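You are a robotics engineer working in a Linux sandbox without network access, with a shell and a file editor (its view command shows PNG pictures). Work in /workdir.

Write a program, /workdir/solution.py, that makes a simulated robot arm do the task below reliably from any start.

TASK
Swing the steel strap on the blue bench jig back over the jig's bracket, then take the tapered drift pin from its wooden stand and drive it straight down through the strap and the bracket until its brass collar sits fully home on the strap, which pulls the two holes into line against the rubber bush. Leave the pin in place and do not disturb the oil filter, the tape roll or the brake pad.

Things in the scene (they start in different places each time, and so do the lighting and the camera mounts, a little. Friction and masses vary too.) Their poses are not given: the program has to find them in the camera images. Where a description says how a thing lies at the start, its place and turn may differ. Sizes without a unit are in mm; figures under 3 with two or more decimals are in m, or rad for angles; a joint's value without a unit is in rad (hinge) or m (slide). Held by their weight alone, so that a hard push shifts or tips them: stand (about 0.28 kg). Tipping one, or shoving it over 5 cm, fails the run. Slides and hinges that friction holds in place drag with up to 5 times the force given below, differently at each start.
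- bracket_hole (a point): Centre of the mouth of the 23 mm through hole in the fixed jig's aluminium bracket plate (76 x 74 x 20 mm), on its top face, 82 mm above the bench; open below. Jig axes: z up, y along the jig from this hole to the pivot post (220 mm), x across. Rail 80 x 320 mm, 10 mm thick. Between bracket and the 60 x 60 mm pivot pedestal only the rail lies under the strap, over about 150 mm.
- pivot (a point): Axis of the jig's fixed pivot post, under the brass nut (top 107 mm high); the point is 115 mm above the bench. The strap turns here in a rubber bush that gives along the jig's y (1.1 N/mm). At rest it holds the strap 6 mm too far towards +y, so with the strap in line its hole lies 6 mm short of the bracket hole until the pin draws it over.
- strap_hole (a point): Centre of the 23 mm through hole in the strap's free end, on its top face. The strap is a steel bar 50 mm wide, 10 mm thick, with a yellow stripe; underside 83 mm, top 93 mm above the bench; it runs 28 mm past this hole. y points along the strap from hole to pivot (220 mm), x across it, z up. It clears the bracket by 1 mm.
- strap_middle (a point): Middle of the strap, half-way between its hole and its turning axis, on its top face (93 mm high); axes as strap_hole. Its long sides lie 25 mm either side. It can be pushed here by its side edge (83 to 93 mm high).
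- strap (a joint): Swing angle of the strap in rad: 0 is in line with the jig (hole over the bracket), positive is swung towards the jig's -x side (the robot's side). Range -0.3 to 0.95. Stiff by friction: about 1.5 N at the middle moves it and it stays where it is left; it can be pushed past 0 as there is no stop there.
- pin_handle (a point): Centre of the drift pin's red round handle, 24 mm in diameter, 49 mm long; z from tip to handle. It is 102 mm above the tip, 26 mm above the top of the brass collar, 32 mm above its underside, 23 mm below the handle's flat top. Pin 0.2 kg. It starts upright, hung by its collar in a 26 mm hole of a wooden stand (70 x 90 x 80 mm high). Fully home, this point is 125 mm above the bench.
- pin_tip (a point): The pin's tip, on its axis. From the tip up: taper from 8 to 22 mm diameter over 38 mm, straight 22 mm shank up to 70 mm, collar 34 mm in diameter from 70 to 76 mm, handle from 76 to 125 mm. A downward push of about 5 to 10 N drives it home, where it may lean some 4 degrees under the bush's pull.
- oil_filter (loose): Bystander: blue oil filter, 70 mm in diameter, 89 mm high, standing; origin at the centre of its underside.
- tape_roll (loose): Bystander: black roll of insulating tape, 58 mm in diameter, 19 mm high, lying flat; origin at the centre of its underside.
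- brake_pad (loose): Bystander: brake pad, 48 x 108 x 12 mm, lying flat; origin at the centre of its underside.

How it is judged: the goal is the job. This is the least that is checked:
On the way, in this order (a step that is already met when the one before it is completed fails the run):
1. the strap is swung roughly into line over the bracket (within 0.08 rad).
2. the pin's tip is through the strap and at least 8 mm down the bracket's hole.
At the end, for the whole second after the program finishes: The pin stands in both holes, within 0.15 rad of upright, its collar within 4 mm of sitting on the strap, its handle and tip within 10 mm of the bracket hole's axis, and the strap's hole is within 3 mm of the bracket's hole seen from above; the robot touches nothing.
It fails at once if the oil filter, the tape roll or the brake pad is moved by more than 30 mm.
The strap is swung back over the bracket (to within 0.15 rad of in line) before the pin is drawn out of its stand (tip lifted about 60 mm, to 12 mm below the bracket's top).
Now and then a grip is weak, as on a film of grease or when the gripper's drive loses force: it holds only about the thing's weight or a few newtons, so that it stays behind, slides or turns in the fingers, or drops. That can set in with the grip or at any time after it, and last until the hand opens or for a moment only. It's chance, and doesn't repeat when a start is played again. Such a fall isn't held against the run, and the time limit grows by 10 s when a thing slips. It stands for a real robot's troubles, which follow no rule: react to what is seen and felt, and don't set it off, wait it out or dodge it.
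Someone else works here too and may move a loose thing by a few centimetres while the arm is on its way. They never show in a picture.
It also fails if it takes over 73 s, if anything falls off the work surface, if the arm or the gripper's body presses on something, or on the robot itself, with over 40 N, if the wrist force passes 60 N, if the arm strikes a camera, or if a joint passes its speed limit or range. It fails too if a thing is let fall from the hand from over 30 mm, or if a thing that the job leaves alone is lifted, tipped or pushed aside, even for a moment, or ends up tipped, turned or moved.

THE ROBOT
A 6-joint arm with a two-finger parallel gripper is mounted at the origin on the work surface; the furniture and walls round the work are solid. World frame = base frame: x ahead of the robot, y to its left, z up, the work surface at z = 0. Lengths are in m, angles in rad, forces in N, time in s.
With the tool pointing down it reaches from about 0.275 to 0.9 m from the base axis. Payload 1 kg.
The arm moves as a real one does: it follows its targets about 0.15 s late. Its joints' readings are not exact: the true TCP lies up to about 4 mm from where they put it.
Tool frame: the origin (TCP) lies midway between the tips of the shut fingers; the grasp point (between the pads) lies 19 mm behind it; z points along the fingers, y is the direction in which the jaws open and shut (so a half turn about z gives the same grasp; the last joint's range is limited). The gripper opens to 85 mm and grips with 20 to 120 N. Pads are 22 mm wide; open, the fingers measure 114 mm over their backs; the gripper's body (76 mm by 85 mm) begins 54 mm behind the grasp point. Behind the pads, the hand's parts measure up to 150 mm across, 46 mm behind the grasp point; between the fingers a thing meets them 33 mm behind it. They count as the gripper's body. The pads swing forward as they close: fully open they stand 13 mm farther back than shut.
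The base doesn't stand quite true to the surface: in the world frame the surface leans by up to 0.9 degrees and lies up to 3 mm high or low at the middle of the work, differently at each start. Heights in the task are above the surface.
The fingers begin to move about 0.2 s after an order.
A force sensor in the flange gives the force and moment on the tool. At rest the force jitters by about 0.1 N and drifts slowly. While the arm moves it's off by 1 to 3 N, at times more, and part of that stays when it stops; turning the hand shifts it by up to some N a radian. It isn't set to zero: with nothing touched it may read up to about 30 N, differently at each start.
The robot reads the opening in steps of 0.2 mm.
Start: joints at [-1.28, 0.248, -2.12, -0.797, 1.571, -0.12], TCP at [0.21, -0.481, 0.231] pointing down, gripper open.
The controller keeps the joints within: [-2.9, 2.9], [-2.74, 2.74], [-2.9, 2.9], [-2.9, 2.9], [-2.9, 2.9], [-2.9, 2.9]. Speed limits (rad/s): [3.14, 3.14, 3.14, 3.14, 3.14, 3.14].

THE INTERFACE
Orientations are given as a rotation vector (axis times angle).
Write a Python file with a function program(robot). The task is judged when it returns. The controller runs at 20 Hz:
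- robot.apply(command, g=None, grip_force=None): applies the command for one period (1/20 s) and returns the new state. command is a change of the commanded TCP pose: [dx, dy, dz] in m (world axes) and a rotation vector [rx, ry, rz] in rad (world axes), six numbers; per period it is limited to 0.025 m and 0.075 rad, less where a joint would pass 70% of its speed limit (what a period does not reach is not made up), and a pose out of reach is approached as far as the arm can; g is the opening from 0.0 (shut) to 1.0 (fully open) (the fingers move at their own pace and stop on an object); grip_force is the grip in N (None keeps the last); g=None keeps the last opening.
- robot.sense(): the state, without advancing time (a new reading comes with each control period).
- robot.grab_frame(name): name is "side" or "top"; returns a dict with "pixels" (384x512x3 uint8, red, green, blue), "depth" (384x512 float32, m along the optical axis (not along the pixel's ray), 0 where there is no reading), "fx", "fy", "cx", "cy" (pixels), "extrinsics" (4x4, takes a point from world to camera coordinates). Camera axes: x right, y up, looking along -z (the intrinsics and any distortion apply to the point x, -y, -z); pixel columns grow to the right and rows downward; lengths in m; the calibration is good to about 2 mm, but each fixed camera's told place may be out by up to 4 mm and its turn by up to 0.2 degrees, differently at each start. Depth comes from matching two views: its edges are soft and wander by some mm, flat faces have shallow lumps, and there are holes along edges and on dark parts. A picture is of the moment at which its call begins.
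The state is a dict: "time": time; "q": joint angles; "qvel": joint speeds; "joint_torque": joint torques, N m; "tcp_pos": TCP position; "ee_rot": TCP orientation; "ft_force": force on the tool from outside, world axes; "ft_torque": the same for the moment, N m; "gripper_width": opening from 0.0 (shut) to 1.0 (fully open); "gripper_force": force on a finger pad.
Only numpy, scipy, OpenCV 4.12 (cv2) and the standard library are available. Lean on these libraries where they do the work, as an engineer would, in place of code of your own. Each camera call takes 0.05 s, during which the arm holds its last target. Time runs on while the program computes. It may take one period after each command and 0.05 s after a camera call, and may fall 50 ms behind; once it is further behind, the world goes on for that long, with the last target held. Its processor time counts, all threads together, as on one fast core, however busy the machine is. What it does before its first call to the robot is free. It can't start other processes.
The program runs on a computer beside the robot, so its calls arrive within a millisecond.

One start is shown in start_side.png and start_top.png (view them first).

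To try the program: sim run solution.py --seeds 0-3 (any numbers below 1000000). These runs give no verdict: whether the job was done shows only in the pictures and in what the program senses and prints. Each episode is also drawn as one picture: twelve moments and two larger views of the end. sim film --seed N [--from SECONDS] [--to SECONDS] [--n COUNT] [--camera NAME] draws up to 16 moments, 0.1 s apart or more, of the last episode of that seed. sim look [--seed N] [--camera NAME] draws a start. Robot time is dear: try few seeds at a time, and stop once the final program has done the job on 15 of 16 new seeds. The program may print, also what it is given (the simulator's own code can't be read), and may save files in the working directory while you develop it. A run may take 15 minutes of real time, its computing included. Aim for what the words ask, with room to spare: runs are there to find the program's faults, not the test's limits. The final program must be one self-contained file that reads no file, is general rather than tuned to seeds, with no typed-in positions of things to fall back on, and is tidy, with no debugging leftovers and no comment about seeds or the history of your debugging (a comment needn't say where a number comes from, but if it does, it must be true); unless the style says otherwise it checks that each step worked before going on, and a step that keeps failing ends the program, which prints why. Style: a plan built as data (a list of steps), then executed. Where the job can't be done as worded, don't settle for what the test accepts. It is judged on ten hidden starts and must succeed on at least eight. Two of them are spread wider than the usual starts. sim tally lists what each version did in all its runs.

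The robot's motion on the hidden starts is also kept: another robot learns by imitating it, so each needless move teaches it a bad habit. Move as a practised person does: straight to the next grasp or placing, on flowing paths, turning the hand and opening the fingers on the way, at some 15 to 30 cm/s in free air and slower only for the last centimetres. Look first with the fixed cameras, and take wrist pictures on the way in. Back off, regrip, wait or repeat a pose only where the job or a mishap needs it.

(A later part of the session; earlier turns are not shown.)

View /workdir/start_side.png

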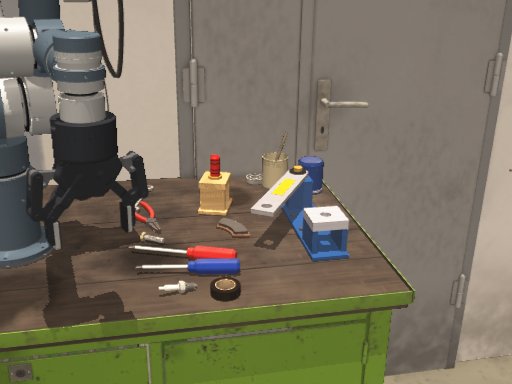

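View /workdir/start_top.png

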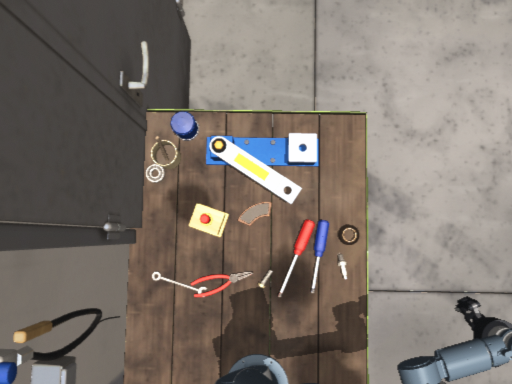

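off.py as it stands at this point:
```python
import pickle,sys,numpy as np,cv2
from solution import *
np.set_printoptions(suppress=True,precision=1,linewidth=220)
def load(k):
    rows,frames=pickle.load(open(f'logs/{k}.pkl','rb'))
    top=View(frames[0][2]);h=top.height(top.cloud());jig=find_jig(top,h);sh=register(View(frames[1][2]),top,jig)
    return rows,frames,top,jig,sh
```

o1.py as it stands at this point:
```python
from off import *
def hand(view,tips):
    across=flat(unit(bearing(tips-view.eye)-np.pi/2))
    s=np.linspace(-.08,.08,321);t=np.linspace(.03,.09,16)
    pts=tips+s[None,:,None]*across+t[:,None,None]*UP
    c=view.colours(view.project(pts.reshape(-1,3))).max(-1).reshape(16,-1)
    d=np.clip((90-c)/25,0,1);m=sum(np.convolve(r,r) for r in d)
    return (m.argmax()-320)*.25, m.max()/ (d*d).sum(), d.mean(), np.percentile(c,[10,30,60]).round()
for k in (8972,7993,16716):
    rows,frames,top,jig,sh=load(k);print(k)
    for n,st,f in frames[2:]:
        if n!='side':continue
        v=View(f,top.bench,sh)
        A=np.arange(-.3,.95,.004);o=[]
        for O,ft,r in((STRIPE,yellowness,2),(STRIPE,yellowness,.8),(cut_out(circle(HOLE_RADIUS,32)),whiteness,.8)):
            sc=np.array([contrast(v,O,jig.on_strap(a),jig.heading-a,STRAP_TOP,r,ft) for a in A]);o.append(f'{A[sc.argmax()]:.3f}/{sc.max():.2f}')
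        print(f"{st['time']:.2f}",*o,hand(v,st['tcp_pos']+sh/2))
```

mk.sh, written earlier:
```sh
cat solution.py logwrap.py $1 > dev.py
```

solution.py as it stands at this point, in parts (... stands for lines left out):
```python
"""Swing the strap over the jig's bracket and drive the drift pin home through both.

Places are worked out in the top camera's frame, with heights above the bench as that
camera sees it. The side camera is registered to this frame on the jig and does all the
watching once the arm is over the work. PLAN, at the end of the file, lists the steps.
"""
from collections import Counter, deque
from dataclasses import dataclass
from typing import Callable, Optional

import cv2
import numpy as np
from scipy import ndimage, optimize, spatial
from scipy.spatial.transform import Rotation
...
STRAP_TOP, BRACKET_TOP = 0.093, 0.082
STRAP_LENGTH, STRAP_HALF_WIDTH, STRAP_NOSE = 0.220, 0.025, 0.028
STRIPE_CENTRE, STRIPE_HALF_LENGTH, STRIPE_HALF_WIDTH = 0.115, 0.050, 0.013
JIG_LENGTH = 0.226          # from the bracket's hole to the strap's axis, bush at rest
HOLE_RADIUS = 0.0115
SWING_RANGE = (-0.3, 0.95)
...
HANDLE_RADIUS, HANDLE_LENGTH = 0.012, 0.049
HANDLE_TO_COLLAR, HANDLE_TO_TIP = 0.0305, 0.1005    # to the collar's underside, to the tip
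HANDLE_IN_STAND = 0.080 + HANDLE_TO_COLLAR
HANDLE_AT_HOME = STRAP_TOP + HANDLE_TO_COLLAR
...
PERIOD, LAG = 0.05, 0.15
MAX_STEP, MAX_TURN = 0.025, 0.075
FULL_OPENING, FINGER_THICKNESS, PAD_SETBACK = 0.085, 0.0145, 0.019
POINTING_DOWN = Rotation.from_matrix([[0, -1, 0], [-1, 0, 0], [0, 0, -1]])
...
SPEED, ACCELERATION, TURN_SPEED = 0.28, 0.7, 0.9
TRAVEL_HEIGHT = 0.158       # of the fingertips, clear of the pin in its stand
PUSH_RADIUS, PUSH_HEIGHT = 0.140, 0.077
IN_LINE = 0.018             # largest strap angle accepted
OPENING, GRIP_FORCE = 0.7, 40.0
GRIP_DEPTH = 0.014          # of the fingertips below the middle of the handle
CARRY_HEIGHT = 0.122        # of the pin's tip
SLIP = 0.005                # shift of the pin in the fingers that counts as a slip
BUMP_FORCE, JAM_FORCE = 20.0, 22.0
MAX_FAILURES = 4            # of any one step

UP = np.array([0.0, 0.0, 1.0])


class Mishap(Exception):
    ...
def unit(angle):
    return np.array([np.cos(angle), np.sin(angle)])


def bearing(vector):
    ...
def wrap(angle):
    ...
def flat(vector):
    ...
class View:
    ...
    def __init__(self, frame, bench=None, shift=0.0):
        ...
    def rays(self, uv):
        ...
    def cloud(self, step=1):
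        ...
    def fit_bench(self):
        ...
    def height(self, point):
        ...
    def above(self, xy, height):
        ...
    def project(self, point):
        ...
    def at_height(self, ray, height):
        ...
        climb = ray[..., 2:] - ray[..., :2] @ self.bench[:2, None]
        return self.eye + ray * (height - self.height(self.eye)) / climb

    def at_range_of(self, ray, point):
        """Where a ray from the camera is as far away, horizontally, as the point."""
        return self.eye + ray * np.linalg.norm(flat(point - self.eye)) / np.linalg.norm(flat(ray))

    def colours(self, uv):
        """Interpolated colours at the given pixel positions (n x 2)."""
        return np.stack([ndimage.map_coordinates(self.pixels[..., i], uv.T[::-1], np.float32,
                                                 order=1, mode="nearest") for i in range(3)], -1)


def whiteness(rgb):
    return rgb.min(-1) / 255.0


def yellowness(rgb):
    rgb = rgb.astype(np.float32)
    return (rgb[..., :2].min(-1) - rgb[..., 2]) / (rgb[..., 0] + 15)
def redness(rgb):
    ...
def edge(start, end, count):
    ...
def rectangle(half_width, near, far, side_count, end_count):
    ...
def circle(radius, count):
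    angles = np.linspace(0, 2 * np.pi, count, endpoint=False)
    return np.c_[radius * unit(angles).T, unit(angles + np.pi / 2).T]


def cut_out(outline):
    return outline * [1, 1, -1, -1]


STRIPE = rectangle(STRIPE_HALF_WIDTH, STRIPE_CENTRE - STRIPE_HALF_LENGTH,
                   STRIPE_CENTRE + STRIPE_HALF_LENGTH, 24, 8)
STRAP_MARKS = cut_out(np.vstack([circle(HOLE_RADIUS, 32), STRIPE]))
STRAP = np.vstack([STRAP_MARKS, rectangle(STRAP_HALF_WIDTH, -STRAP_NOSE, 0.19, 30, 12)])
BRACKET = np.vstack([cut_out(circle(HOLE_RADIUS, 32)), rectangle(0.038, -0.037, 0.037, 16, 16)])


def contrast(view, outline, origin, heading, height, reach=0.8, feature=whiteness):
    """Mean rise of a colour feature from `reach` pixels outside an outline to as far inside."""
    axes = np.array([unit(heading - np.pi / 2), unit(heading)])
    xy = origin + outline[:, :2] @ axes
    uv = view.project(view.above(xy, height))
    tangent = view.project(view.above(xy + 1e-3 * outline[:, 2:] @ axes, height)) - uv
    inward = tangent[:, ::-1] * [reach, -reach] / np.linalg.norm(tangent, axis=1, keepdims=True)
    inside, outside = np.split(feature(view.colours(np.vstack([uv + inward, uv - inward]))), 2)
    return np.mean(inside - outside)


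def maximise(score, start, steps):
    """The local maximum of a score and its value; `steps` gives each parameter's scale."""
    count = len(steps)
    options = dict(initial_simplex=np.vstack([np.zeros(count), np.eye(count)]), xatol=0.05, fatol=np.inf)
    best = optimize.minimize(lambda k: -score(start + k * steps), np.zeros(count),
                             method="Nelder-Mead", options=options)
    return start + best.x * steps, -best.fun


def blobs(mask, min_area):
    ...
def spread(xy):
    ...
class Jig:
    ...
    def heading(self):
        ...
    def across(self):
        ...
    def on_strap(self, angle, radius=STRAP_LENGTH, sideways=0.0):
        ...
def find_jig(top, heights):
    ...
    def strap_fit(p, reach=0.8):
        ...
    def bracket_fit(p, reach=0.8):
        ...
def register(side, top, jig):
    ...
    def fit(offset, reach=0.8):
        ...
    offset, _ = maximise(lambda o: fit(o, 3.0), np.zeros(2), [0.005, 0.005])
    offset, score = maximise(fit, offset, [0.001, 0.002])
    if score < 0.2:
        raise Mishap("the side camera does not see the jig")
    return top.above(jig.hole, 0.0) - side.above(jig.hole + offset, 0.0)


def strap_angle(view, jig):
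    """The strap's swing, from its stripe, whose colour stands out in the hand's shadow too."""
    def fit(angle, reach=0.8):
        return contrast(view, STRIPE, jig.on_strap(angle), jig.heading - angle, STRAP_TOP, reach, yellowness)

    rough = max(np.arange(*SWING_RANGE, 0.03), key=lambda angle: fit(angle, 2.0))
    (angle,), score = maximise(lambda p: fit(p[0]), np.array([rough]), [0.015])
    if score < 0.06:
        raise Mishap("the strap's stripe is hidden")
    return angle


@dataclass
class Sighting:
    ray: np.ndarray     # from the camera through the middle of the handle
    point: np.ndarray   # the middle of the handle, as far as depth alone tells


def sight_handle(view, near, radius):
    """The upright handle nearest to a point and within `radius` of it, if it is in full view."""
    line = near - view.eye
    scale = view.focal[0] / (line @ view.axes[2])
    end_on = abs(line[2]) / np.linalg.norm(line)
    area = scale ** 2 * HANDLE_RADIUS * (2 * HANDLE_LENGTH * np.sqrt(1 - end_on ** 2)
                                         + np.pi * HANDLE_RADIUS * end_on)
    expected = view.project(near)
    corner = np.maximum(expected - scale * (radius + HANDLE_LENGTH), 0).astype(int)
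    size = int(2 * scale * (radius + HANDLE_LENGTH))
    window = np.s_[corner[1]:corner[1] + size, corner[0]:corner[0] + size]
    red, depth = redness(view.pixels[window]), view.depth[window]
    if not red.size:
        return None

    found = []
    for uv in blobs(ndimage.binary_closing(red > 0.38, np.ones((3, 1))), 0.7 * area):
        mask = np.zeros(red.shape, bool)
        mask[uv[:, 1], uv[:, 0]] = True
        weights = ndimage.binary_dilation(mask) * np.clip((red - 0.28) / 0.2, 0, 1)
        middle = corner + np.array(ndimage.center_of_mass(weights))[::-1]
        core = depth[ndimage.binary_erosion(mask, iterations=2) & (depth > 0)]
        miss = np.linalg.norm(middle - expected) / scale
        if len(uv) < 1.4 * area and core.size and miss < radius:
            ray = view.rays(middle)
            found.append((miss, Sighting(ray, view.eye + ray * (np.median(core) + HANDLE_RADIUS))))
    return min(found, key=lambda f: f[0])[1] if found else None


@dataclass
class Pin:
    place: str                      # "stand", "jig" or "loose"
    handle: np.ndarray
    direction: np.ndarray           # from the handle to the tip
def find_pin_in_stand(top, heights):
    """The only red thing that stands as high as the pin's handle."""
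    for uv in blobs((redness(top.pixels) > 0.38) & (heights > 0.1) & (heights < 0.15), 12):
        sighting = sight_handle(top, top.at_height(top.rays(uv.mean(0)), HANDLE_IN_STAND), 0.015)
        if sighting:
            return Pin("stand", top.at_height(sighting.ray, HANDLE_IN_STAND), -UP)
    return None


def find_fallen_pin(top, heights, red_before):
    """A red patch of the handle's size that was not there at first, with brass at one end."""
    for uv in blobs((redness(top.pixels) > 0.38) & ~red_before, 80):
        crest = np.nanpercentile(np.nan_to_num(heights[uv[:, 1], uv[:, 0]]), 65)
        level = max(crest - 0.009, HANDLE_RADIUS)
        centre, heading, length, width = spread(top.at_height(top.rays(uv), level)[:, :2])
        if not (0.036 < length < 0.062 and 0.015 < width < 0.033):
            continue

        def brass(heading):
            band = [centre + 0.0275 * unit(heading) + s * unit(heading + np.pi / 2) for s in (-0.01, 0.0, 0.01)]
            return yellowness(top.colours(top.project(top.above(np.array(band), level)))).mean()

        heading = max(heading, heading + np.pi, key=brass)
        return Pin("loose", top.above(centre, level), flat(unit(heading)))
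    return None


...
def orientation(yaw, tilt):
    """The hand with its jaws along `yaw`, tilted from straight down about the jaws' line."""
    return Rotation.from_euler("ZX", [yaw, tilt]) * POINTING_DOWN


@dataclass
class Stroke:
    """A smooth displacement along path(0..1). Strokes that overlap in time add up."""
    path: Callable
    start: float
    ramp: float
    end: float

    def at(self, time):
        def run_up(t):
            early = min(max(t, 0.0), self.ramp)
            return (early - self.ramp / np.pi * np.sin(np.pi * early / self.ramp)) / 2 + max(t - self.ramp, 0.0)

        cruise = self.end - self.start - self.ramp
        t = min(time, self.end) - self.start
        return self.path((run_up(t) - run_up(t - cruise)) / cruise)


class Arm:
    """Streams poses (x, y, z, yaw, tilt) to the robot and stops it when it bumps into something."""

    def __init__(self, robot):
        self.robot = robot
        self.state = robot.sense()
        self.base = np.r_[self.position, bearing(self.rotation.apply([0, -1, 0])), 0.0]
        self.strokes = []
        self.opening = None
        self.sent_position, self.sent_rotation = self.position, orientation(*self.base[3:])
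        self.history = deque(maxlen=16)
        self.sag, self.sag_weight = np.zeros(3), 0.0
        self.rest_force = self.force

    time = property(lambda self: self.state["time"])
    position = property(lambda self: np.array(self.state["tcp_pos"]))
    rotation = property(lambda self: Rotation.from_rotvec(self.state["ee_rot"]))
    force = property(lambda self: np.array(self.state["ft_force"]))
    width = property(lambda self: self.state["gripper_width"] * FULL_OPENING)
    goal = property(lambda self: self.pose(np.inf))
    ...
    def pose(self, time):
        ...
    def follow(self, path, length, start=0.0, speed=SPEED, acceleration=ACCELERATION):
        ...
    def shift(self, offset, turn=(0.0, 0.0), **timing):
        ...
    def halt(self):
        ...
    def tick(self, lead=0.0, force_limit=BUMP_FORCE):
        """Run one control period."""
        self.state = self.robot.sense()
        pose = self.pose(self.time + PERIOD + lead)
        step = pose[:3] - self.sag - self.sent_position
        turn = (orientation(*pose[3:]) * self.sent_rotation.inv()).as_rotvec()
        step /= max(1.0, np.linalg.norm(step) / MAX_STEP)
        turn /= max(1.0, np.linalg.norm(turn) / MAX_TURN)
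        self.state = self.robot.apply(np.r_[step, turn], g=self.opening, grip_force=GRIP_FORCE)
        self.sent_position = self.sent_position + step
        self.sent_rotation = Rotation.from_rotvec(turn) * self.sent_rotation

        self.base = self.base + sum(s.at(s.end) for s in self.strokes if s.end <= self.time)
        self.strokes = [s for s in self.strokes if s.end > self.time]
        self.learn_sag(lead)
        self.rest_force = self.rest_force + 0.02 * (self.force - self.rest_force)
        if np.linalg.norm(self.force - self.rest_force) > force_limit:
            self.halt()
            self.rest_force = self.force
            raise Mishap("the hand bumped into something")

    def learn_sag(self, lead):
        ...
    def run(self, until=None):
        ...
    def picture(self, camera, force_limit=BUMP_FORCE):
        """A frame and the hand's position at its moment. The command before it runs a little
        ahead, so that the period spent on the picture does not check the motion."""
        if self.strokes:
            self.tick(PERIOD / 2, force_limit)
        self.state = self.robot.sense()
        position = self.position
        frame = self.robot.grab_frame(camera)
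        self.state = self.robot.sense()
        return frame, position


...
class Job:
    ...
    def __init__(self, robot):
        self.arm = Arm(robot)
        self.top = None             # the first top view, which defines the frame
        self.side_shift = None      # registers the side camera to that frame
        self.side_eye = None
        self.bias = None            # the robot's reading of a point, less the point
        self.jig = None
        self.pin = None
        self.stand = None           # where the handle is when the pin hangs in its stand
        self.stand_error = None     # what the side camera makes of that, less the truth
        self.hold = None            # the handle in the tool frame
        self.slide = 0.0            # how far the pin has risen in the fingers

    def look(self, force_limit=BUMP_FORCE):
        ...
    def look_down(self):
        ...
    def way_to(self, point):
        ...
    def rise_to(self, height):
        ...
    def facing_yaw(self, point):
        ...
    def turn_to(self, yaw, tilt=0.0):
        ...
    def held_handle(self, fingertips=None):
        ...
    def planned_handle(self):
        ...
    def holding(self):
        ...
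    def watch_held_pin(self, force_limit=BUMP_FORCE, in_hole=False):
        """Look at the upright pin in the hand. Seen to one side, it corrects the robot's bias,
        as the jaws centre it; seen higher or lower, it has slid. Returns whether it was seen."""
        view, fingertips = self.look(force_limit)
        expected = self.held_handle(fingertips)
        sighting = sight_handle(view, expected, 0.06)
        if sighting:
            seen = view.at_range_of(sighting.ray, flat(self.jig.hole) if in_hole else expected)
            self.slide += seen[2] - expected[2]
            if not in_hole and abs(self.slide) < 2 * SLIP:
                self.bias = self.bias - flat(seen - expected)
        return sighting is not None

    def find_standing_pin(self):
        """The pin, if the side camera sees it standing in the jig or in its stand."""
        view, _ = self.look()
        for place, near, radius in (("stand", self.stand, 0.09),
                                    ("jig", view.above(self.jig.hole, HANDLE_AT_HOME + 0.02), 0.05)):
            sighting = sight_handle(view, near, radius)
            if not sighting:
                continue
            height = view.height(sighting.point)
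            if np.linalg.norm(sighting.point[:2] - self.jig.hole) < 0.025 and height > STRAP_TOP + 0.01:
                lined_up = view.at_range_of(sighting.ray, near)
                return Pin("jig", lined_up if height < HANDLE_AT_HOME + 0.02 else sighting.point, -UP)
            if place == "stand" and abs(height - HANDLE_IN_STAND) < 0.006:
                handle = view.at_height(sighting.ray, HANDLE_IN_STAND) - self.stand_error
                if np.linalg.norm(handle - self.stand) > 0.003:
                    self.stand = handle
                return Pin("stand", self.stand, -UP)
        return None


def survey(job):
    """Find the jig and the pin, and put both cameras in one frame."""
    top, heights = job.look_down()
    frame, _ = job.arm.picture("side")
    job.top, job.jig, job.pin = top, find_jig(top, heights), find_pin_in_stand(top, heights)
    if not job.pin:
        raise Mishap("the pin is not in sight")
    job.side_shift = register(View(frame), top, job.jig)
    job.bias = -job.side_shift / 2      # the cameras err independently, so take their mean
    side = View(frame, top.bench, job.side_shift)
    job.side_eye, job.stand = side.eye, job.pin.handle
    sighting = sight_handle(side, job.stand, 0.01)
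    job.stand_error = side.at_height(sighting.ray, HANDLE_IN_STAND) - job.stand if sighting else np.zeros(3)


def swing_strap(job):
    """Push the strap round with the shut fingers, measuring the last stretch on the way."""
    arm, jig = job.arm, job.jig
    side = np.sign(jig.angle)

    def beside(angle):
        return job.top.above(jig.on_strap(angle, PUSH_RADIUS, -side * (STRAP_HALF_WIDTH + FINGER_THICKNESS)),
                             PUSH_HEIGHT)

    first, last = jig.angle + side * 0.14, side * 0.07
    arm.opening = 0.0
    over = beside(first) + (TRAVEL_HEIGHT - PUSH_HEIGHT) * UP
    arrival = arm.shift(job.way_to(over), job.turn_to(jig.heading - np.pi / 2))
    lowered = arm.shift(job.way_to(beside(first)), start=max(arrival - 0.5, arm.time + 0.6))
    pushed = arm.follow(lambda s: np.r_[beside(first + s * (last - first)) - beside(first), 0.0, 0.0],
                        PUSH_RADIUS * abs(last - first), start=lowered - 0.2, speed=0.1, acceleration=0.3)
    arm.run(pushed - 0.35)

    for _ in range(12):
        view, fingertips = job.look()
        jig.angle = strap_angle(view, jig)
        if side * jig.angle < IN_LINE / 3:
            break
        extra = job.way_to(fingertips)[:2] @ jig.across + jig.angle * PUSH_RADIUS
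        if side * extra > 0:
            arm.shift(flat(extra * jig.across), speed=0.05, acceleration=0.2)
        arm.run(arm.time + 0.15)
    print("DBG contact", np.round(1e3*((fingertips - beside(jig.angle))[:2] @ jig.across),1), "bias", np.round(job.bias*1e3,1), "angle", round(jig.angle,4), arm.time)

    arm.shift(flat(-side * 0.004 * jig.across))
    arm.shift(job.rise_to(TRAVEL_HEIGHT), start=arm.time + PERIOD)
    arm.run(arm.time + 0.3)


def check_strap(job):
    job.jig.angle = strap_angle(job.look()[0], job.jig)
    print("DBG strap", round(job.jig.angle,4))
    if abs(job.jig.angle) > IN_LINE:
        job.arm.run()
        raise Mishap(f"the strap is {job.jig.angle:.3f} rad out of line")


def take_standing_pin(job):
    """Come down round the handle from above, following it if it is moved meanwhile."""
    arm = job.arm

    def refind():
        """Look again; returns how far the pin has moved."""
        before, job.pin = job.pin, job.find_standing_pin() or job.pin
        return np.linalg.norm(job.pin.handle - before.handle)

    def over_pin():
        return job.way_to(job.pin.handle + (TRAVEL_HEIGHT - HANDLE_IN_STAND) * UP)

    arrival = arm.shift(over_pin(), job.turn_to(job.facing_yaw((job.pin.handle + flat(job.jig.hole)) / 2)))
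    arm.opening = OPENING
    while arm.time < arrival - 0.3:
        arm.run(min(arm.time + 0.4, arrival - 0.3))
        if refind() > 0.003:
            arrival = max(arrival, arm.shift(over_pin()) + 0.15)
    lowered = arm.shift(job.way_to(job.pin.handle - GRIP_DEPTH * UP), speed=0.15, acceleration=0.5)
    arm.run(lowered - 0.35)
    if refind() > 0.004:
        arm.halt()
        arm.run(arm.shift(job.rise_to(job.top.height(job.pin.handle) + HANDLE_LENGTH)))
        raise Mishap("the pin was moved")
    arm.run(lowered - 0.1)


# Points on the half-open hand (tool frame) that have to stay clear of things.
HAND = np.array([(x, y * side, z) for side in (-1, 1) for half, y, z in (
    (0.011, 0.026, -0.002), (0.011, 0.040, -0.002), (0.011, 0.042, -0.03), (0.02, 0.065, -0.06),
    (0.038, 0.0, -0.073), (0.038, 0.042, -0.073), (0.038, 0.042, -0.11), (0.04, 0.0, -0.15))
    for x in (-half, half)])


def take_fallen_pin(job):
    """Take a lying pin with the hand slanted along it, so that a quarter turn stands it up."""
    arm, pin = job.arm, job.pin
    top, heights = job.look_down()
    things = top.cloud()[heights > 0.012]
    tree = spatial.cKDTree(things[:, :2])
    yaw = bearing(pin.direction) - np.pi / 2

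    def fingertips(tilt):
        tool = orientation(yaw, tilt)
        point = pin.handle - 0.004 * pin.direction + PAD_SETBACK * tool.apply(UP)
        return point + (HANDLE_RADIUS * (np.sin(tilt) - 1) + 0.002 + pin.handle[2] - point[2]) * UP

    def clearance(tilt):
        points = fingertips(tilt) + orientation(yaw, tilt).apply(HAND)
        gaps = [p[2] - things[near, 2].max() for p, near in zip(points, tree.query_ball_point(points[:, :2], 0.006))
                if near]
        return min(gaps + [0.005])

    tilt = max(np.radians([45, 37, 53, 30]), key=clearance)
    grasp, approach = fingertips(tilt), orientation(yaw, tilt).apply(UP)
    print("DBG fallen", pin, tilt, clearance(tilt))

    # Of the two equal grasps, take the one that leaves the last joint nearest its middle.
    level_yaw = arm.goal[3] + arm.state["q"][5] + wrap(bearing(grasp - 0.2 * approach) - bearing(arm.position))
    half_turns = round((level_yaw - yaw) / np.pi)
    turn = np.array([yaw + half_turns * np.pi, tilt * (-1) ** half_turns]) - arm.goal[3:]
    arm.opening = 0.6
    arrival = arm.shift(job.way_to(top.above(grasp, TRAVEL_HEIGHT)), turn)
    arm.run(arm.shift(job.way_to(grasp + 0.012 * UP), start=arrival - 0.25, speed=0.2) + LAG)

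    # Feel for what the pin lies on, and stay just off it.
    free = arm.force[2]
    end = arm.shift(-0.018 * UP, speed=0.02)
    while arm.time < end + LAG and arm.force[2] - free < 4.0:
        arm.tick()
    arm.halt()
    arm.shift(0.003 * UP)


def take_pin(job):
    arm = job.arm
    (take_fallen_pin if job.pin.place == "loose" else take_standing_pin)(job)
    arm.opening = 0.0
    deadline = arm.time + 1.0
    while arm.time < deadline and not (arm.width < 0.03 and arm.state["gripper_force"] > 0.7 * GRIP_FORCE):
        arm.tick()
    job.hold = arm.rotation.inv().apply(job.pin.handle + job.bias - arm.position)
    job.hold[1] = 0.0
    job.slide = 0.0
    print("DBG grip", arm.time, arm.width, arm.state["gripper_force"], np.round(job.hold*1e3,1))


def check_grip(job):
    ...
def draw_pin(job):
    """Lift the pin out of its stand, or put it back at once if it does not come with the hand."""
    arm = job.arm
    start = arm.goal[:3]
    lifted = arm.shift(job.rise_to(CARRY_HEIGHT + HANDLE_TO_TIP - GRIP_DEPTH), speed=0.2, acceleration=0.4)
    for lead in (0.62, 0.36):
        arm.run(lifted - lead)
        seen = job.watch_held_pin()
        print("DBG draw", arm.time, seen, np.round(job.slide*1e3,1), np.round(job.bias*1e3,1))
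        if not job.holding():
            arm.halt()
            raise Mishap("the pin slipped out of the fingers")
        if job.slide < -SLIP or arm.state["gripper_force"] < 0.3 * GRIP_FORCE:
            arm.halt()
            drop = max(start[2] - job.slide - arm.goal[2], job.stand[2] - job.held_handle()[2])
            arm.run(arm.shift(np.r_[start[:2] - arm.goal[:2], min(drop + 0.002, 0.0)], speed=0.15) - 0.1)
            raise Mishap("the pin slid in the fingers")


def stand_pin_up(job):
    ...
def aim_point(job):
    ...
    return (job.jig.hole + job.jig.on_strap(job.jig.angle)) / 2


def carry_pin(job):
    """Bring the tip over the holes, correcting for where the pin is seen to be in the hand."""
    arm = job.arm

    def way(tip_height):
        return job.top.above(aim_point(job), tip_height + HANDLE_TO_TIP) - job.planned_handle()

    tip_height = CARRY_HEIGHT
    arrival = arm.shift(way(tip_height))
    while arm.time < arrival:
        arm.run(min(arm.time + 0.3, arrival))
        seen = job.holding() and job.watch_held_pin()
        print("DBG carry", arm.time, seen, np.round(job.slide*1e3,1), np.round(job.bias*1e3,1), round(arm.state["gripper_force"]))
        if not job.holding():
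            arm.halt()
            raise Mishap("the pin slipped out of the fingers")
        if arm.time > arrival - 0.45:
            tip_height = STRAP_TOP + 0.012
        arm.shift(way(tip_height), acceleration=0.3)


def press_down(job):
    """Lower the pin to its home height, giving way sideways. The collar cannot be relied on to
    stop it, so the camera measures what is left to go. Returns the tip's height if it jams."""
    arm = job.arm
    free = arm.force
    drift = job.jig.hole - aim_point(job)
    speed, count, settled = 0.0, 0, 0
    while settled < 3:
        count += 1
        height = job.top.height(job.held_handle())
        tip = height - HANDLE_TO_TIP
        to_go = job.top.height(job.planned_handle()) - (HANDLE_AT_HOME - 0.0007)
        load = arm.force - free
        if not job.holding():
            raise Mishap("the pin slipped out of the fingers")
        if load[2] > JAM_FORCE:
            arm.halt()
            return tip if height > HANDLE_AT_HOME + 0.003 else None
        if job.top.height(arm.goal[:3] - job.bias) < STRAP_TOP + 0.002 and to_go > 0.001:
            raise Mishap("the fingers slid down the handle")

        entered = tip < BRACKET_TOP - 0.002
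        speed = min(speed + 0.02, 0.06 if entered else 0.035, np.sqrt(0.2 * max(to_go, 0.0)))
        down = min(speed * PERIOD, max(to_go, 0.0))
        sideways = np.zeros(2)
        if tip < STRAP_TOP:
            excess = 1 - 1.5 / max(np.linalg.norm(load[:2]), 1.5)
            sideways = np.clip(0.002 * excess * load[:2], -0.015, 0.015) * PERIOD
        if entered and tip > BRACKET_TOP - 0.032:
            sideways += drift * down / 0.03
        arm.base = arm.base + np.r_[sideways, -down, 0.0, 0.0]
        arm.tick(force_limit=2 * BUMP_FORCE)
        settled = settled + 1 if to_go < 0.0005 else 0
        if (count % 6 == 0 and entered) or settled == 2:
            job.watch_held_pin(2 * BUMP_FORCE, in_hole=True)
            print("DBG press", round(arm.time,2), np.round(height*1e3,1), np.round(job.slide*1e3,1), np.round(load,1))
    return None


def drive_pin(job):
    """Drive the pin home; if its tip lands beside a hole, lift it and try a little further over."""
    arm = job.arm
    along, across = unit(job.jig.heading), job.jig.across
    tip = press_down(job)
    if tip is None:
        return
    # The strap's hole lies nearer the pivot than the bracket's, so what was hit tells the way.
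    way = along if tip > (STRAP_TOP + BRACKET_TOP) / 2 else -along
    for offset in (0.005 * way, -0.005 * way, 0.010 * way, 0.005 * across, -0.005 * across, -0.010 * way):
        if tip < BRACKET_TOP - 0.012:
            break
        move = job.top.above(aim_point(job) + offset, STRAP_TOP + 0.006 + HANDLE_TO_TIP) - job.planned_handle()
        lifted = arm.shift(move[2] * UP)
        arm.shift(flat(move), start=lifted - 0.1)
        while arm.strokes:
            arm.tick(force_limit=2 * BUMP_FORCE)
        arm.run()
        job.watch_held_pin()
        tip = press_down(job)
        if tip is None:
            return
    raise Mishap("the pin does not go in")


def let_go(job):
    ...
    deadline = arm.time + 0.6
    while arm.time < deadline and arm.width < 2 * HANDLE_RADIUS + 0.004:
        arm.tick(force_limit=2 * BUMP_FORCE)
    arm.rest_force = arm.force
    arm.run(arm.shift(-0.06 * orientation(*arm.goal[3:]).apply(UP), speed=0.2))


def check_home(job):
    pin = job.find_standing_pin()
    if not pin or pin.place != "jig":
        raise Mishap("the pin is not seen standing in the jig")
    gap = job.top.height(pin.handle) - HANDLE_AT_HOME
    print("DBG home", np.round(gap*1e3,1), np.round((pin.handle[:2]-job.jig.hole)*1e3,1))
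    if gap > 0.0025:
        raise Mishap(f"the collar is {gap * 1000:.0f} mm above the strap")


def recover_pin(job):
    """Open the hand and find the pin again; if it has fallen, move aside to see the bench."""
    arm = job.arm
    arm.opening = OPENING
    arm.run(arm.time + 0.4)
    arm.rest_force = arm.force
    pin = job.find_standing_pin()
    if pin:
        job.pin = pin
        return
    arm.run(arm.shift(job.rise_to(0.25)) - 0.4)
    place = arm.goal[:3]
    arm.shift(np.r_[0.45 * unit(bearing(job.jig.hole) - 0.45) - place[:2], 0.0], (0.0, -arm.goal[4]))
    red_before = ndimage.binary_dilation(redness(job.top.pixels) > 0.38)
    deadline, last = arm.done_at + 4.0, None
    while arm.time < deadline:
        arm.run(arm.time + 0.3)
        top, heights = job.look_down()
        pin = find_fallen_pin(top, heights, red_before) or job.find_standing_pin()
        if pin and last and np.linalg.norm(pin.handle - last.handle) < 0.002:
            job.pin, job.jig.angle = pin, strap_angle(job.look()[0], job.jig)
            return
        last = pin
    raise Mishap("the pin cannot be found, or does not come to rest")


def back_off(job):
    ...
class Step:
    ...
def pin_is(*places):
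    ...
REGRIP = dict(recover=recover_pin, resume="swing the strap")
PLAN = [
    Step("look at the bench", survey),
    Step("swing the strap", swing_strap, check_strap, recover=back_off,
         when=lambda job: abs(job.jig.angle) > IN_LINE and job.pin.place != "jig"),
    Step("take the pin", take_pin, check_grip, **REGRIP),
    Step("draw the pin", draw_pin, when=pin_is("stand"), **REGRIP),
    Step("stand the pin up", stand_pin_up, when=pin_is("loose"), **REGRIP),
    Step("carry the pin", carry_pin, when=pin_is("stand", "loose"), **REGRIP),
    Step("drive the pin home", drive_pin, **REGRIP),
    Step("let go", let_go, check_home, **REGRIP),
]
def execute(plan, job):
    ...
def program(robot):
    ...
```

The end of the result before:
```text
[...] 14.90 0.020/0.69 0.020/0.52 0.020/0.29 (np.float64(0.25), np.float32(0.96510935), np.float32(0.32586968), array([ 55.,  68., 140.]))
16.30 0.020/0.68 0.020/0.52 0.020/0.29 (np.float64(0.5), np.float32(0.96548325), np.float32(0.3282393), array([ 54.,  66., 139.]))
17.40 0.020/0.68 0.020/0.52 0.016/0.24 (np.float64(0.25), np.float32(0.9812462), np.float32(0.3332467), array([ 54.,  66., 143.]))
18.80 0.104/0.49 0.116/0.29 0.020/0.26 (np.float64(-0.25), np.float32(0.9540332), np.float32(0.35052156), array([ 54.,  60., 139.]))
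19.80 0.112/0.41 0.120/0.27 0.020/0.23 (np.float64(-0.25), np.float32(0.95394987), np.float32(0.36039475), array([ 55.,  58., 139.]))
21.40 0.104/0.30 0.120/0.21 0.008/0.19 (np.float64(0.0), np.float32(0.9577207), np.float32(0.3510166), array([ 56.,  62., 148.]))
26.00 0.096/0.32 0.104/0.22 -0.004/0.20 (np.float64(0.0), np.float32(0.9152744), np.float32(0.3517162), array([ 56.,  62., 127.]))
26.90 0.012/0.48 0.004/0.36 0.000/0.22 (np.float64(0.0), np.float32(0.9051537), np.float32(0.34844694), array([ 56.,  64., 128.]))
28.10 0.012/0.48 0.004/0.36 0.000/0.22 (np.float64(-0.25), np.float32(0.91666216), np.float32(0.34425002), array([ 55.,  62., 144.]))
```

```bash
cd /workdir; cat > ed.py <<'E'
import sys
def edit(pairs,fn='solution.py'):
    s=open(fn).read()
    for a,b in pairs:
        if isinstance(a,tuple):
            i=s.index(a[0]);j=s.index(a[1],i);s=s[:i]+b+s[j:]
        else:
            assert s.count(a)==1,(s.count(a),a);s=s.replace(a,b)
    open(fn,'w').write(s)
E
cat > e1.py <<'E'
from ed import edit
edit([
("    return np.array([np.cos(angle), np.sin(angle)])","    return np.stack([np.cos(angle), np.sin(angle)], -1)"),
("radius * unit(angles).T, unit(angles + np.pi / 2).T","radius * unit(angles), unit(angles + np.pi / 2)"),
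(("    def colours(","def whiteness"),'''    def colours(self, uv):
        """Interpolated colours at the given pixel positions."""
        where = [uv[..., 1], uv[..., 0]]
        return np.stack([ndimage.map_coordinates(self.pixels[..., i], where, np.float32, order=1, mode="nearest")
                         for i in range(3)], -1)


'''),
("STRAP_MARKS = cut_out(np.vstack([circle(HOLE_RADIUS, 32), STRIPE]))","HOLE = cut_out(circle(HOLE_RADIUS, 32))\nSTRAP_MARKS = np.vstack([HOLE, cut_out(STRIPE)])"),
("np.vstack([cut_out(circle(HOLE_RADIUS, 32)), rectangle(0.038","np.vstack([HOLE, rectangle(0.038"),
(("def contrast(","def maximise"),'''def contrast(view, outline, origin, heading, height, reach=0.8, feature=whiteness):
    """Mean rise of a colour feature from `reach` pixels outside an outline to as far inside,
    for one placing of the outline or an array of them."""
    axes = np.stack([unit(heading - np.pi / 2), unit(heading)], -2)
    xy = origin[..., None, :] + outline[:, :2] @ axes
    uv = view.project(view.above(xy, height))
    tangent = view.project(view.above(xy + 1e-3 * outline[:, 2:] @ axes, height)) - uv
    inward = tangent[..., ::-1] * [reach, -reach] / np.linalg.norm(tangent, axis=-1, keepdims=True)
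    inside, outside = feature(view.colours(np.stack([uv + inward, uv - inward])))
    return np.mean(inside - outside, -1)


'''),
(("def strap_angle(","def sight_handle"),'''def strap_angle(view, jig):
    """The strap's swing, mainly from its stripe, whose colour stands out in the hand's shadow too."""
    angles = np.arange(*SWING_RANGE, 0.008)
    for _ in range(2):
        placing = jig.on_strap(angles), jig.heading - angles, STRAP_TOP
        scores = contrast(view, STRIPE, *placing, feature=yellowness) + 0.5 * contrast(view, HOLE, *placing)
        best = angles[scores.argmax()]
        angles = best + np.linspace(-0.008, 0.008, 17)
    if scores.max() < 0.1:
        raise Mishap("the strap is hidden")
    return best


def hand_offset(view, fingertips):
    """How far to the side of its supposed place the upright hand is seen: the axis of symmetry
    of its dark silhouette. Zero if there is no clear one."""
    across = flat(unit(bearing(fingertips - view.eye) - np.pi / 2))
    sideways, heights = np.linspace(-0.08, 0.08, 321), np.linspace(0.03, 0.09, 16)
    grid = fingertips + sideways[:, None] * across + heights[:, None, None] * UP
    brightness = view.colours(view.project(grid)).max(-1)
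    dark = np.clip((np.percentile(brightness, 10) + 40 - brightness) / 25, 0, 1)
    mirrored = sum(np.convolve(row, row) for row in dark)
    offset = np.linspace(sideways[0], sideways[-1], len(mirrored))[mirrored.argmax()]
    clear = mirrored.max() > 0.85 * np.sum(dark ** 2) and dark.mean() < 0.65 and abs(offset) < 0.015
    return offset * across if clear else np.zeros(3)


@dataclass
class Sighting:
    ray: np.ndarray     # from the camera through the middle of the handle
    point: np.ndarray   # the middle of the handle, as far as depth alone tells
    fill: float         # its area as a share of what is expected


'''),
("            found.append((miss, Sighting(ray, view.eye + ray * (np.median(core) + HANDLE_RADIUS))))",
 "            point = view.eye + ray * (np.median(core) + HANDLE_RADIUS)\n            found.append((miss, Sighting(ray, point, len(uv) / area)))"),
("        self.stand_error = None     # what the side camera makes of that, less the truth\n",
 "        self.stand_error = np.zeros(3)  # what the side camera makes of that, less the truth\n        self.stand_fill = 0.0       # the handle's apparent size there when nothing hides it\n"),
("            if not in_hole and abs(self.slide) < 2 * SLIP:","            if not in_hole:"),
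(("    def find_standing_pin(","def survey"),'''    def find_standing_pin(self, view, tolerance=0.003):
        """The pin, if it is seen standing in the jig or in its stand. The stand is taken to have
        been moved if it is further than `tolerance` from where it was."""
        for near, radius in ((self.stand, 0.09), (view.above(self.jig.hole, HANDLE_AT_HOME + 0.02), 0.05)):
            sighting = sight_handle(view, near, radius)
            if not sighting:
                continue
            height = view.height(sighting.point)
            if np.linalg.norm(sighting.point[:2] - self.jig.hole) < 0.035 and height > STRAP_TOP + 0.01:
                guided = height < HANDLE_AT_HOME + 0.015
                return Pin("jig", view.at_range_of(sighting.ray, flat(self.jig.hole)) if guided else sighting.point)
            if abs(height - HANDLE_IN_STAND) < 0.008 and sighting.fill > 0.9 * self.stand_fill:
                handle = view.at_height(sighting.ray, HANDLE_IN_STAND) - self.stand_error
                print("DBG stand", round(self.arm.time,2), np.round((handle-self.stand)*1e3,1), round(sighting.fill/self.stand_fill,2))
                if np.linalg.norm(handle - self.stand) > tolerance:
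                    self.stand = handle
                return Pin("stand", self.stand)
        return None


'''),
("    direction: np.ndarray           # from the handle to the tip","    heading: Optional[float] = None  # from the handle to the tip, if it lies"),
('Pin("stand", top.at_height(sighting.ray, HANDLE_IN_STAND), -UP)','Pin("stand", top.at_height(sighting.ray, HANDLE_IN_STAND))'),
("top.above(centre, level), flat(unit(heading)))","top.above(centre, level), heading)"),
("    yaw = bearing(pin.direction) - np.pi / 2","    yaw = pin.heading - np.pi / 2"),
("0.004 * pin.direction","0.004 * flat(unit(pin.heading))"),
("    job.stand_error = side.at_height(sighting.ray, HANDLE_IN_STAND) - job.stand if sighting else np.zeros(3)\n",
 "    if sighting:\n        job.stand_error = side.at_height(sighting.ray, HANDLE_IN_STAND) - job.stand\n        job.stand_fill = sighting.fill\n"),
(("    for _ in range(12):","    arm.shift(flat(-side"),'''    for _ in range(10):
        view, fingertips = job.look()
        jig.angle = strap_angle(view, jig)
        extra = job.way_to(fingertips)[:2] @ jig.across + jig.angle * PUSH_RADIUS
        print("DBG push", round(arm.time,2), round(jig.angle,3), round(extra*1e3,1))
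        if side * extra > 0:
            arm.shift(flat(extra * jig.across), speed=0.05, acceleration=0.2)
        if side * jig.angle < 0.05:
            break
        arm.run(arm.time + 0.1)
    arm.run(arm.done_at + PERIOD)

'''),
(("def take_standing_pin(","# Points on the half"),'''def take_standing_pin(job):
    """Come down round the handle from above, following it if it is moved meanwhile."""
    arm = job.arm

    def look_again(tolerance):
        """Update the pin's place and the robot's bias; returns how far the pin has moved."""
        view, fingertips = job.look()
        before, job.pin = job.pin, job.find_standing_pin(view, tolerance) or job.pin
        job.bias = job.bias - hand_offset(view, fingertips)
        return np.linalg.norm(job.pin.handle - before.handle)

    def over_pin():
        return job.way_to(job.pin.handle + (TRAVEL_HEIGHT - HANDLE_IN_STAND) * UP)

    arrival = arm.shift(over_pin(), job.turn_to(job.facing_yaw((job.pin.handle + flat(job.jig.hole)) / 2)))
    arm.opening = OPENING
    while arm.time < arrival - 0.3:
        # On the way the fingers may hide part of the handle, so only a clear move counts.
        last_look = arm.time > arrival - 0.95
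        arm.run(arrival - 0.3 if last_look else arm.time + 0.45)
        moved = look_again(0.004 if last_look else 0.012)
        corrected = arm.shift(over_pin())
        if moved > 0.004:
            arrival = max(arrival, corrected + 0.2)
    lowered = arm.shift(job.way_to(job.pin.handle - GRIP_DEPTH * UP), speed=0.15, acceleration=0.5)
    arm.run(lowered - 0.35)
    if look_again(0.004) > 0.008:
        arm.halt()
        arm.run(arm.shift(job.rise_to(job.top.height(job.pin.handle) + HANDLE_LENGTH)))
        raise Mishap("the pin was moved")
    arm.shift(flat(job.way_to(job.pin.handle) - arm.tracking_error))
    arm.run(lowered - 0.05)
    if job.pin.place == "jig":
        # Shutting over the holes sets a leaning pin straight.
        jaws = flat(unit(arm.goal[3]))
        correction = (flat(job.jig.hole) - job.pin.handle) @ jaws * jaws
        arm.shift(correction)
        job.pin.handle = job.pin.handle + correction


'''),
("    goal = property(","    tracking_error = property(lambda self: self.position - self.pose(self.time - LAG)[:3])\n    goal = property("),
("if s.end <= self.time)\n        self.strokes = [s for s in self.strokes if s.end > self.time]","if s.end <= self.time - LAG)\n        self.strokes = [s for s in self.strokes if s.end > self.time - LAG]"),
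("        if self.strokes:\n            self.tick(PERIOD","        if self.done_at > self.time:\n            self.tick(PERIOD"),
("speed=0.2, acceleration=0.4)\n","speed=0.2, acceleration=0.4)\n    arm.shift(flat(LIFT_PULL * unit(bearing(start))), start=arm.time + PERIOD)\n"),
("SLIP = 0.005 ","LIFT_PULL = 0.0035          # by which the hand strays towards the base as it starts to rise\nSLIP = 0.005 "),
(("    def way(tip_height):","def press_down"),'''    def way(tip_height):
        return job.top.above(aim_point(job), tip_height + HANDLE_TO_TIP) - job.planned_handle()

    hover = STRAP_TOP + 0.012
    arrival = arm.shift(way(CARRY_HEIGHT))
    arm.shift(way(hover), start=arrival - 0.3, acceleration=0.2)
    while arm.time < arrival:
        arm.run(arrival if arm.time > arrival - 0.55 else arm.time + 0.35)
        seen = job.holding() and job.watch_held_pin()
        print("DBG carry", round(arm.time,2), seen, np.round(job.slide*1e3,1), np.round(job.bias*1e3,1), round(arm.state["gripper_force"]))
        if not job.holding():
            arm.halt()
            raise Mishap("the pin slipped out of the fingers")
        arm.shift(way(hover))


'''),
('''def press_down(job):
    """Lower the pin to its home height, giving way sideways. The collar cannot be relied on to
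    stop it, so the camera measures what is left to go. Returns the tip's height if it jams."""''',
'''def press_down(job, drift):
    """Lower the pin to its home height, moving over by `drift` as the taper enters the bracket
    and giving way to sideways force. The collar cannot be relied on to stop the pin, so the
    camera measures what is left to go. Returns the tip's height if it jams."""'''),
("    drift = job.jig.hole - aim_point(job)\n    speed, count, settled = 0.0, 0, 0","    speed, drifted, count, settled = 0.0, 0.0, 0, 0"),
("        if entered and tip > BRACKET_TOP - 0.032:\n            sideways += drift * down / 0.03","        if entered and drifted < 1:\n            drifted += down / 0.025\n            sideways += drift * down / 0.025"),
("job.jig.across\n    tip = press_down(job)","job.jig.across\n    drift = job.jig.hole - job.planned_handle()[:2]\n    tip = press_down(job, drift)"),
("        tip = press_down(job)\n","        tip = press_down(job, job.jig.hole - aim_point(job))\n"),
("        while arm.strokes:\n            arm.tick(force_limit=2 * BUMP_FORCE)\n        arm.run()\n","        while arm.strokes:\n            arm.tick(force_limit=2 * BUMP_FORCE)\n"),
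("def check_home(job):\n    pin = job.find_standing_pin()","def check_home(job):\n    pin = job.find_standing_pin(job.look()[0])"),
("    pin = job.find_standing_pin()\n    if pin:","    pin = job.find_standing_pin(job.look()[0])\n    if pin:"),
("red_before) or job.find_standing_pin()","red_before) or job.find_standing_pin(job.look()[0])"),
('print("DBG grip", arm.time,','print("DBG grip", round(arm.time,2), np.round(job.bias*1e3,1),'),
])
E
python3 e1.py; cat > o1.py <<'E'
from off import *
import time
for k in (8972,7993,16716):
    rows,frames,top,jig,sh=load(k);o=[]
    for n,st,f in frames[2:12]:
        if n!='side':continue
        v=View(f,top.bench,sh);t=time.process_time();a=strap_angle(v,jig);t=time.process_time()-t
        A=np.arange(-.3,.95,.004);p=jig.on_strap(A),jig.heading-A,STRAP_TOP
        sc=contrast(v,STRIPE,*p,feature=yellowness)+.5*contrast(v,HOLE,*p)
        print(k,f"{a:.3f} {sc.max():.2f} next {sc[abs(A-a)>.06].max():.2f} {t*1e3:.0f}ms",hand_offset(v,st['tcp_pos']+sh/2)*1e3)
E
python3 o1.py
cat >> logwrap.py <<'E'
_check_home = check_home
def _after(job):
    _check_home(job)
    job.arm.run(job.arm.time+1.0); _check_home(job)
PLAN[-1] = __import__('dataclasses').replace(PLAN[-1], check=_after)
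E
sh mk.sh; sim run dev.py --seeds 5-7
```

```text
8972 0.277 0.54 next 0.18 6ms [ 0. -0.  0.]
8972 0.124 0.45 next 0.17 6ms [ 0. -0.  0.]
8972 0.041 0.45 next 0.22 6ms [ 1.2 -0.3  0. ]
8972 0.041 0.66 next 0.21 6ms [ 0.7 -0.2  0. ]
8972 0.040 0.70 next 0.23 6ms [ 0. -0.  0.]
8972 0.041 0.54 next 0.16 6ms [-0.7  0.2 -0. ]
8972 0.041 0.48 next 0.15 6ms [ 0. -0.  0.]
8972 0.041 0.54 next 0.17 6ms [ 0.7 -0.2  0. ]
8972 0.041 0.67 next 0.22 6ms [ 0.7 -0.2  0. ]
8972 0.040 0.70 next 0.23 6ms [ 0. -0.  0.]
7993 0.292 0.52 next 0.12 6ms [-4.4  1.1 -0. ]
7993 0.149 0.44 next 0.13 6ms [-4.3  1.2 -0. ]
7993 0.062 0.46 next 0.07 6ms [-4.3  1.2 -0. ]
7993 0.011 0.44 next 0.09 6ms [-4.1  1.2 -0. ]
7993 0.001 0.44 next 0.06 6ms [-3.8  1.1 -0. ]
7993 0.000 0.55 next 0.08 6ms [-4.1  1.2 -0. ]
7993 0.000 0.66 next 0.15 5ms [-3.9  1.1 -0. ]
7993 0.000 0.70 next 0.15 6ms [-3.2  0.7 -0. ]
7993 0.000 0.69 next 0.15 6ms [-3.2  0.6 -0. ]
7993 0.000 0.69 next 0.15 6ms [-3.7  0.7 -0. ]
16716 0.601 0.46 next 0.20 6ms [ 0.2 -0.   0. ]
16716 0.454 0.46 next 0.20 6ms [ 0.5 -0.1  0. ]
16716 0.308 0.47 next 0.18 5ms [ 0. -0.  0.]
16716 0.165 0.49 next 0.23 6ms [ 0. -0.  0.]
16716 0.019 0.47 next 0.13 6ms [-0.2  0.  -0. ]
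seed 5: ran (14.27 s, 0.12 s of it while the program computed)
  peaks (forces smoothed over 0.04 s; joint_speed as a share of its limit): {'wrist_N': 6.38, 'joint_speed': 0.29}
  printed:
    DBG push 2.95 0.304 16.8
    DBG push 3.15 0.173 -1.2
    DBG push 3.35 0.093 -1.3
    DBG push 3.55 0.026 -1.5
    DBG strap 0.003
    DBG stand 4.55 [ 0. -0. -0.] 1.0
    DBG stand 5.0 [-0.3 -2.3 -0. ] 0.99
    DBG stand 5.45 [-0.3 -1.5 -0. ] 0.99
    DBG grip 6.15 [2.7 1.8 2.7] 0.02290222482435597 39.561189115047455 [  0.8   0.  -13.2]
    DBG draw 6.7 True -0.2 [2.6 1.8 2.7]
    DBG draw 6.95 True -0.0 [2.7 1.8 2.7]
    DBG carry 7.4 True -0.1 [2.6 1.8 2.7] 39
    DBG carry 7.85 True -0.1 [2.7 1.8 2.7] 39
    DBG carry 8.3 True -0.6 [2.1 2.  2.7] 39
    DBG carry 8.6 True -0.7 [1.7 2.1 2.7] 39
    DBG press 9.85 168.1 -0.4 [ 0.1 -2.  -0.8]
    DBG press 10.2 150.7 -0.6 [0.  2.3 1.2]
    DBG press 10.55 133.8 -1.1 [1.9 2.4 0.8]
    DBG press 10.85 124.5 -1.1 [3.7 2.4 1.1]
    DBG press 10.95 123.3 -1.1 [3.7 2.4 1.3]
    DBG home -6.9 [ 0.7 -0.2]
    DBG home -6.9 [ 0.7 -0.2]
    Done: the pin is home.
    log 7842
seed 6: ran (15.91 s, 0.06 s of it while the program computed)
  peaks (forces smoothed over 0.04 s; joint_speed as a share of its limit): {'wrist_N': 7.04, 'joint_speed': 0.27}
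  printed:
    DBG push 4.01 0.27 11.4
    DBG push 4.21 0.143 -0.9
    DBG push 4.41 0.052 -0.8
    DBG push 4.56 0.008 -0.8
    DBG strap -0.001
    DBG stand 5.56 [-0. -0.  0.] 1.0
    DBG stand 6.11 [-0.  0.  0.] 1.0
    DBG stand 6.36 [-0.1 -0.6 -0. ] 1.0
    DBG stand 6.81 [-0.1 -1.  -0. ] 1.0
    DBG grip 7.51 [-1.1  1.9  0.6] 0.02290222482435597 39.13301925887936 [ -0.    0.  -12.7]
    DBG draw 8.0583 True -1.3 [-1.2  1.9  0.6]
    DBG draw 8.3083 True -0.9 [-1.2  1.9  0.6]
    DBG carry 8.76 True -1.1 [-1.   1.8  0.6] 39
    DBG carry 9.21 True -1.1 [-0.6  1.8  0.6] 39
    DBG carry 9.66 True -0.5 [-0.8  1.8  0.6] 39
    DBG carry 10.31 True -1.1 [-1.   1.9  0.6] 39
    DBG press 11.56 168.0 -0.0 [-0.5  1.4  0.5]
    DBG press 11.91 151.6 -0.3 [0.5 3.5 1.7]
    DBG press 12.26 134.1 -0.3 [2.4 2.9 0.8]
    DBG press 12.56 124.8 -0.8 [2.7 2.9 1. ]
    DBG press 12.66 122.6 -0.5 [3.  2.8 1. ]
    DBG home -6.4 [ 0.2 -0.1]
    DBG home -6.4 [ 0.2 -0.1]
    Done: the pin is home.
    log 79518
seed 7: ran (15.41 s, 0.06 s of it while the program computed)
  peaks (forces smoothed over 0.04 s; joint_speed as a share of its limit): {'wrist_N': 6.44, 'joint_speed': 0.27}
  printed:
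    DBG push 3.26 0.288 14.5
    DBG push 3.46 0.161 -1.4
    DBG push 3.66 0.072 -1.4
    DBG push 3.86 0.01 -1.3
    DBG strap -0.004
    DBG stand 4.86 [-0.  0.  0.] 1.0
    DBG stand 5.41 [-0. -0. -0.] 1.0
    DBG stand 5.76 [-0.1 -1.1 -0. ] 1.01
    DBG stand 6.21 [-0.6 -3.6 -0.1] 0.98
    DBG grip 6.91 [-0.5  1.4  0.5] 0.02290222482435597 39.73084509372711 [  0.    0.  -13.2]
    DBG draw 7.4583 True -1.2 [-0.4  1.3  0.5]
    DBG draw 7.7083 True -1.1 [-0.5  1.4  0.5]
    DBG carry 8.16 True -1.4 [-0.6  1.4  0.5] 39
    DBG carry 8.61 True -0.8 [-0.9  1.4  0.5] 39
    DBG carry 9.06 True -0.7 [-0.9  1.4  0.5] 39
    DBG carry 9.51 True -0.7 [-1.4  1.6  0.5] 39
    DBG carry 9.81 True -0.7 [-1.4  1.6  0.5] 39
    DBG press 11.06 168.1 -0.1 [ 0.2  1.3 -0.7]
    DBG press 11.41 151.4 -0.3 [0.3 2.1 2.3]
    DBG press 11.76 134.0 -0.7 [2.4 2.2 2.2]
    DBG press 12.06 124.6 -0.9 [3.4 2.4 2. ]
    DBG press 12.16 123.0 -0.8 [3.7 2.1 1.7]
    DBG home -6.2 [ 0.3 -0.1]
    DBG home -6.2 [ 0.2 -0.1]
    Done: the pin is home.
    log 84857
seed 5 drawn, picture: /workdir/pics/film_18_5.png
seed 6 drawn, picture: /workdir/pics/film_18_6.png
seed 7 drawn, picture: /workdir/pics/film_18_7.png
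3 run
```

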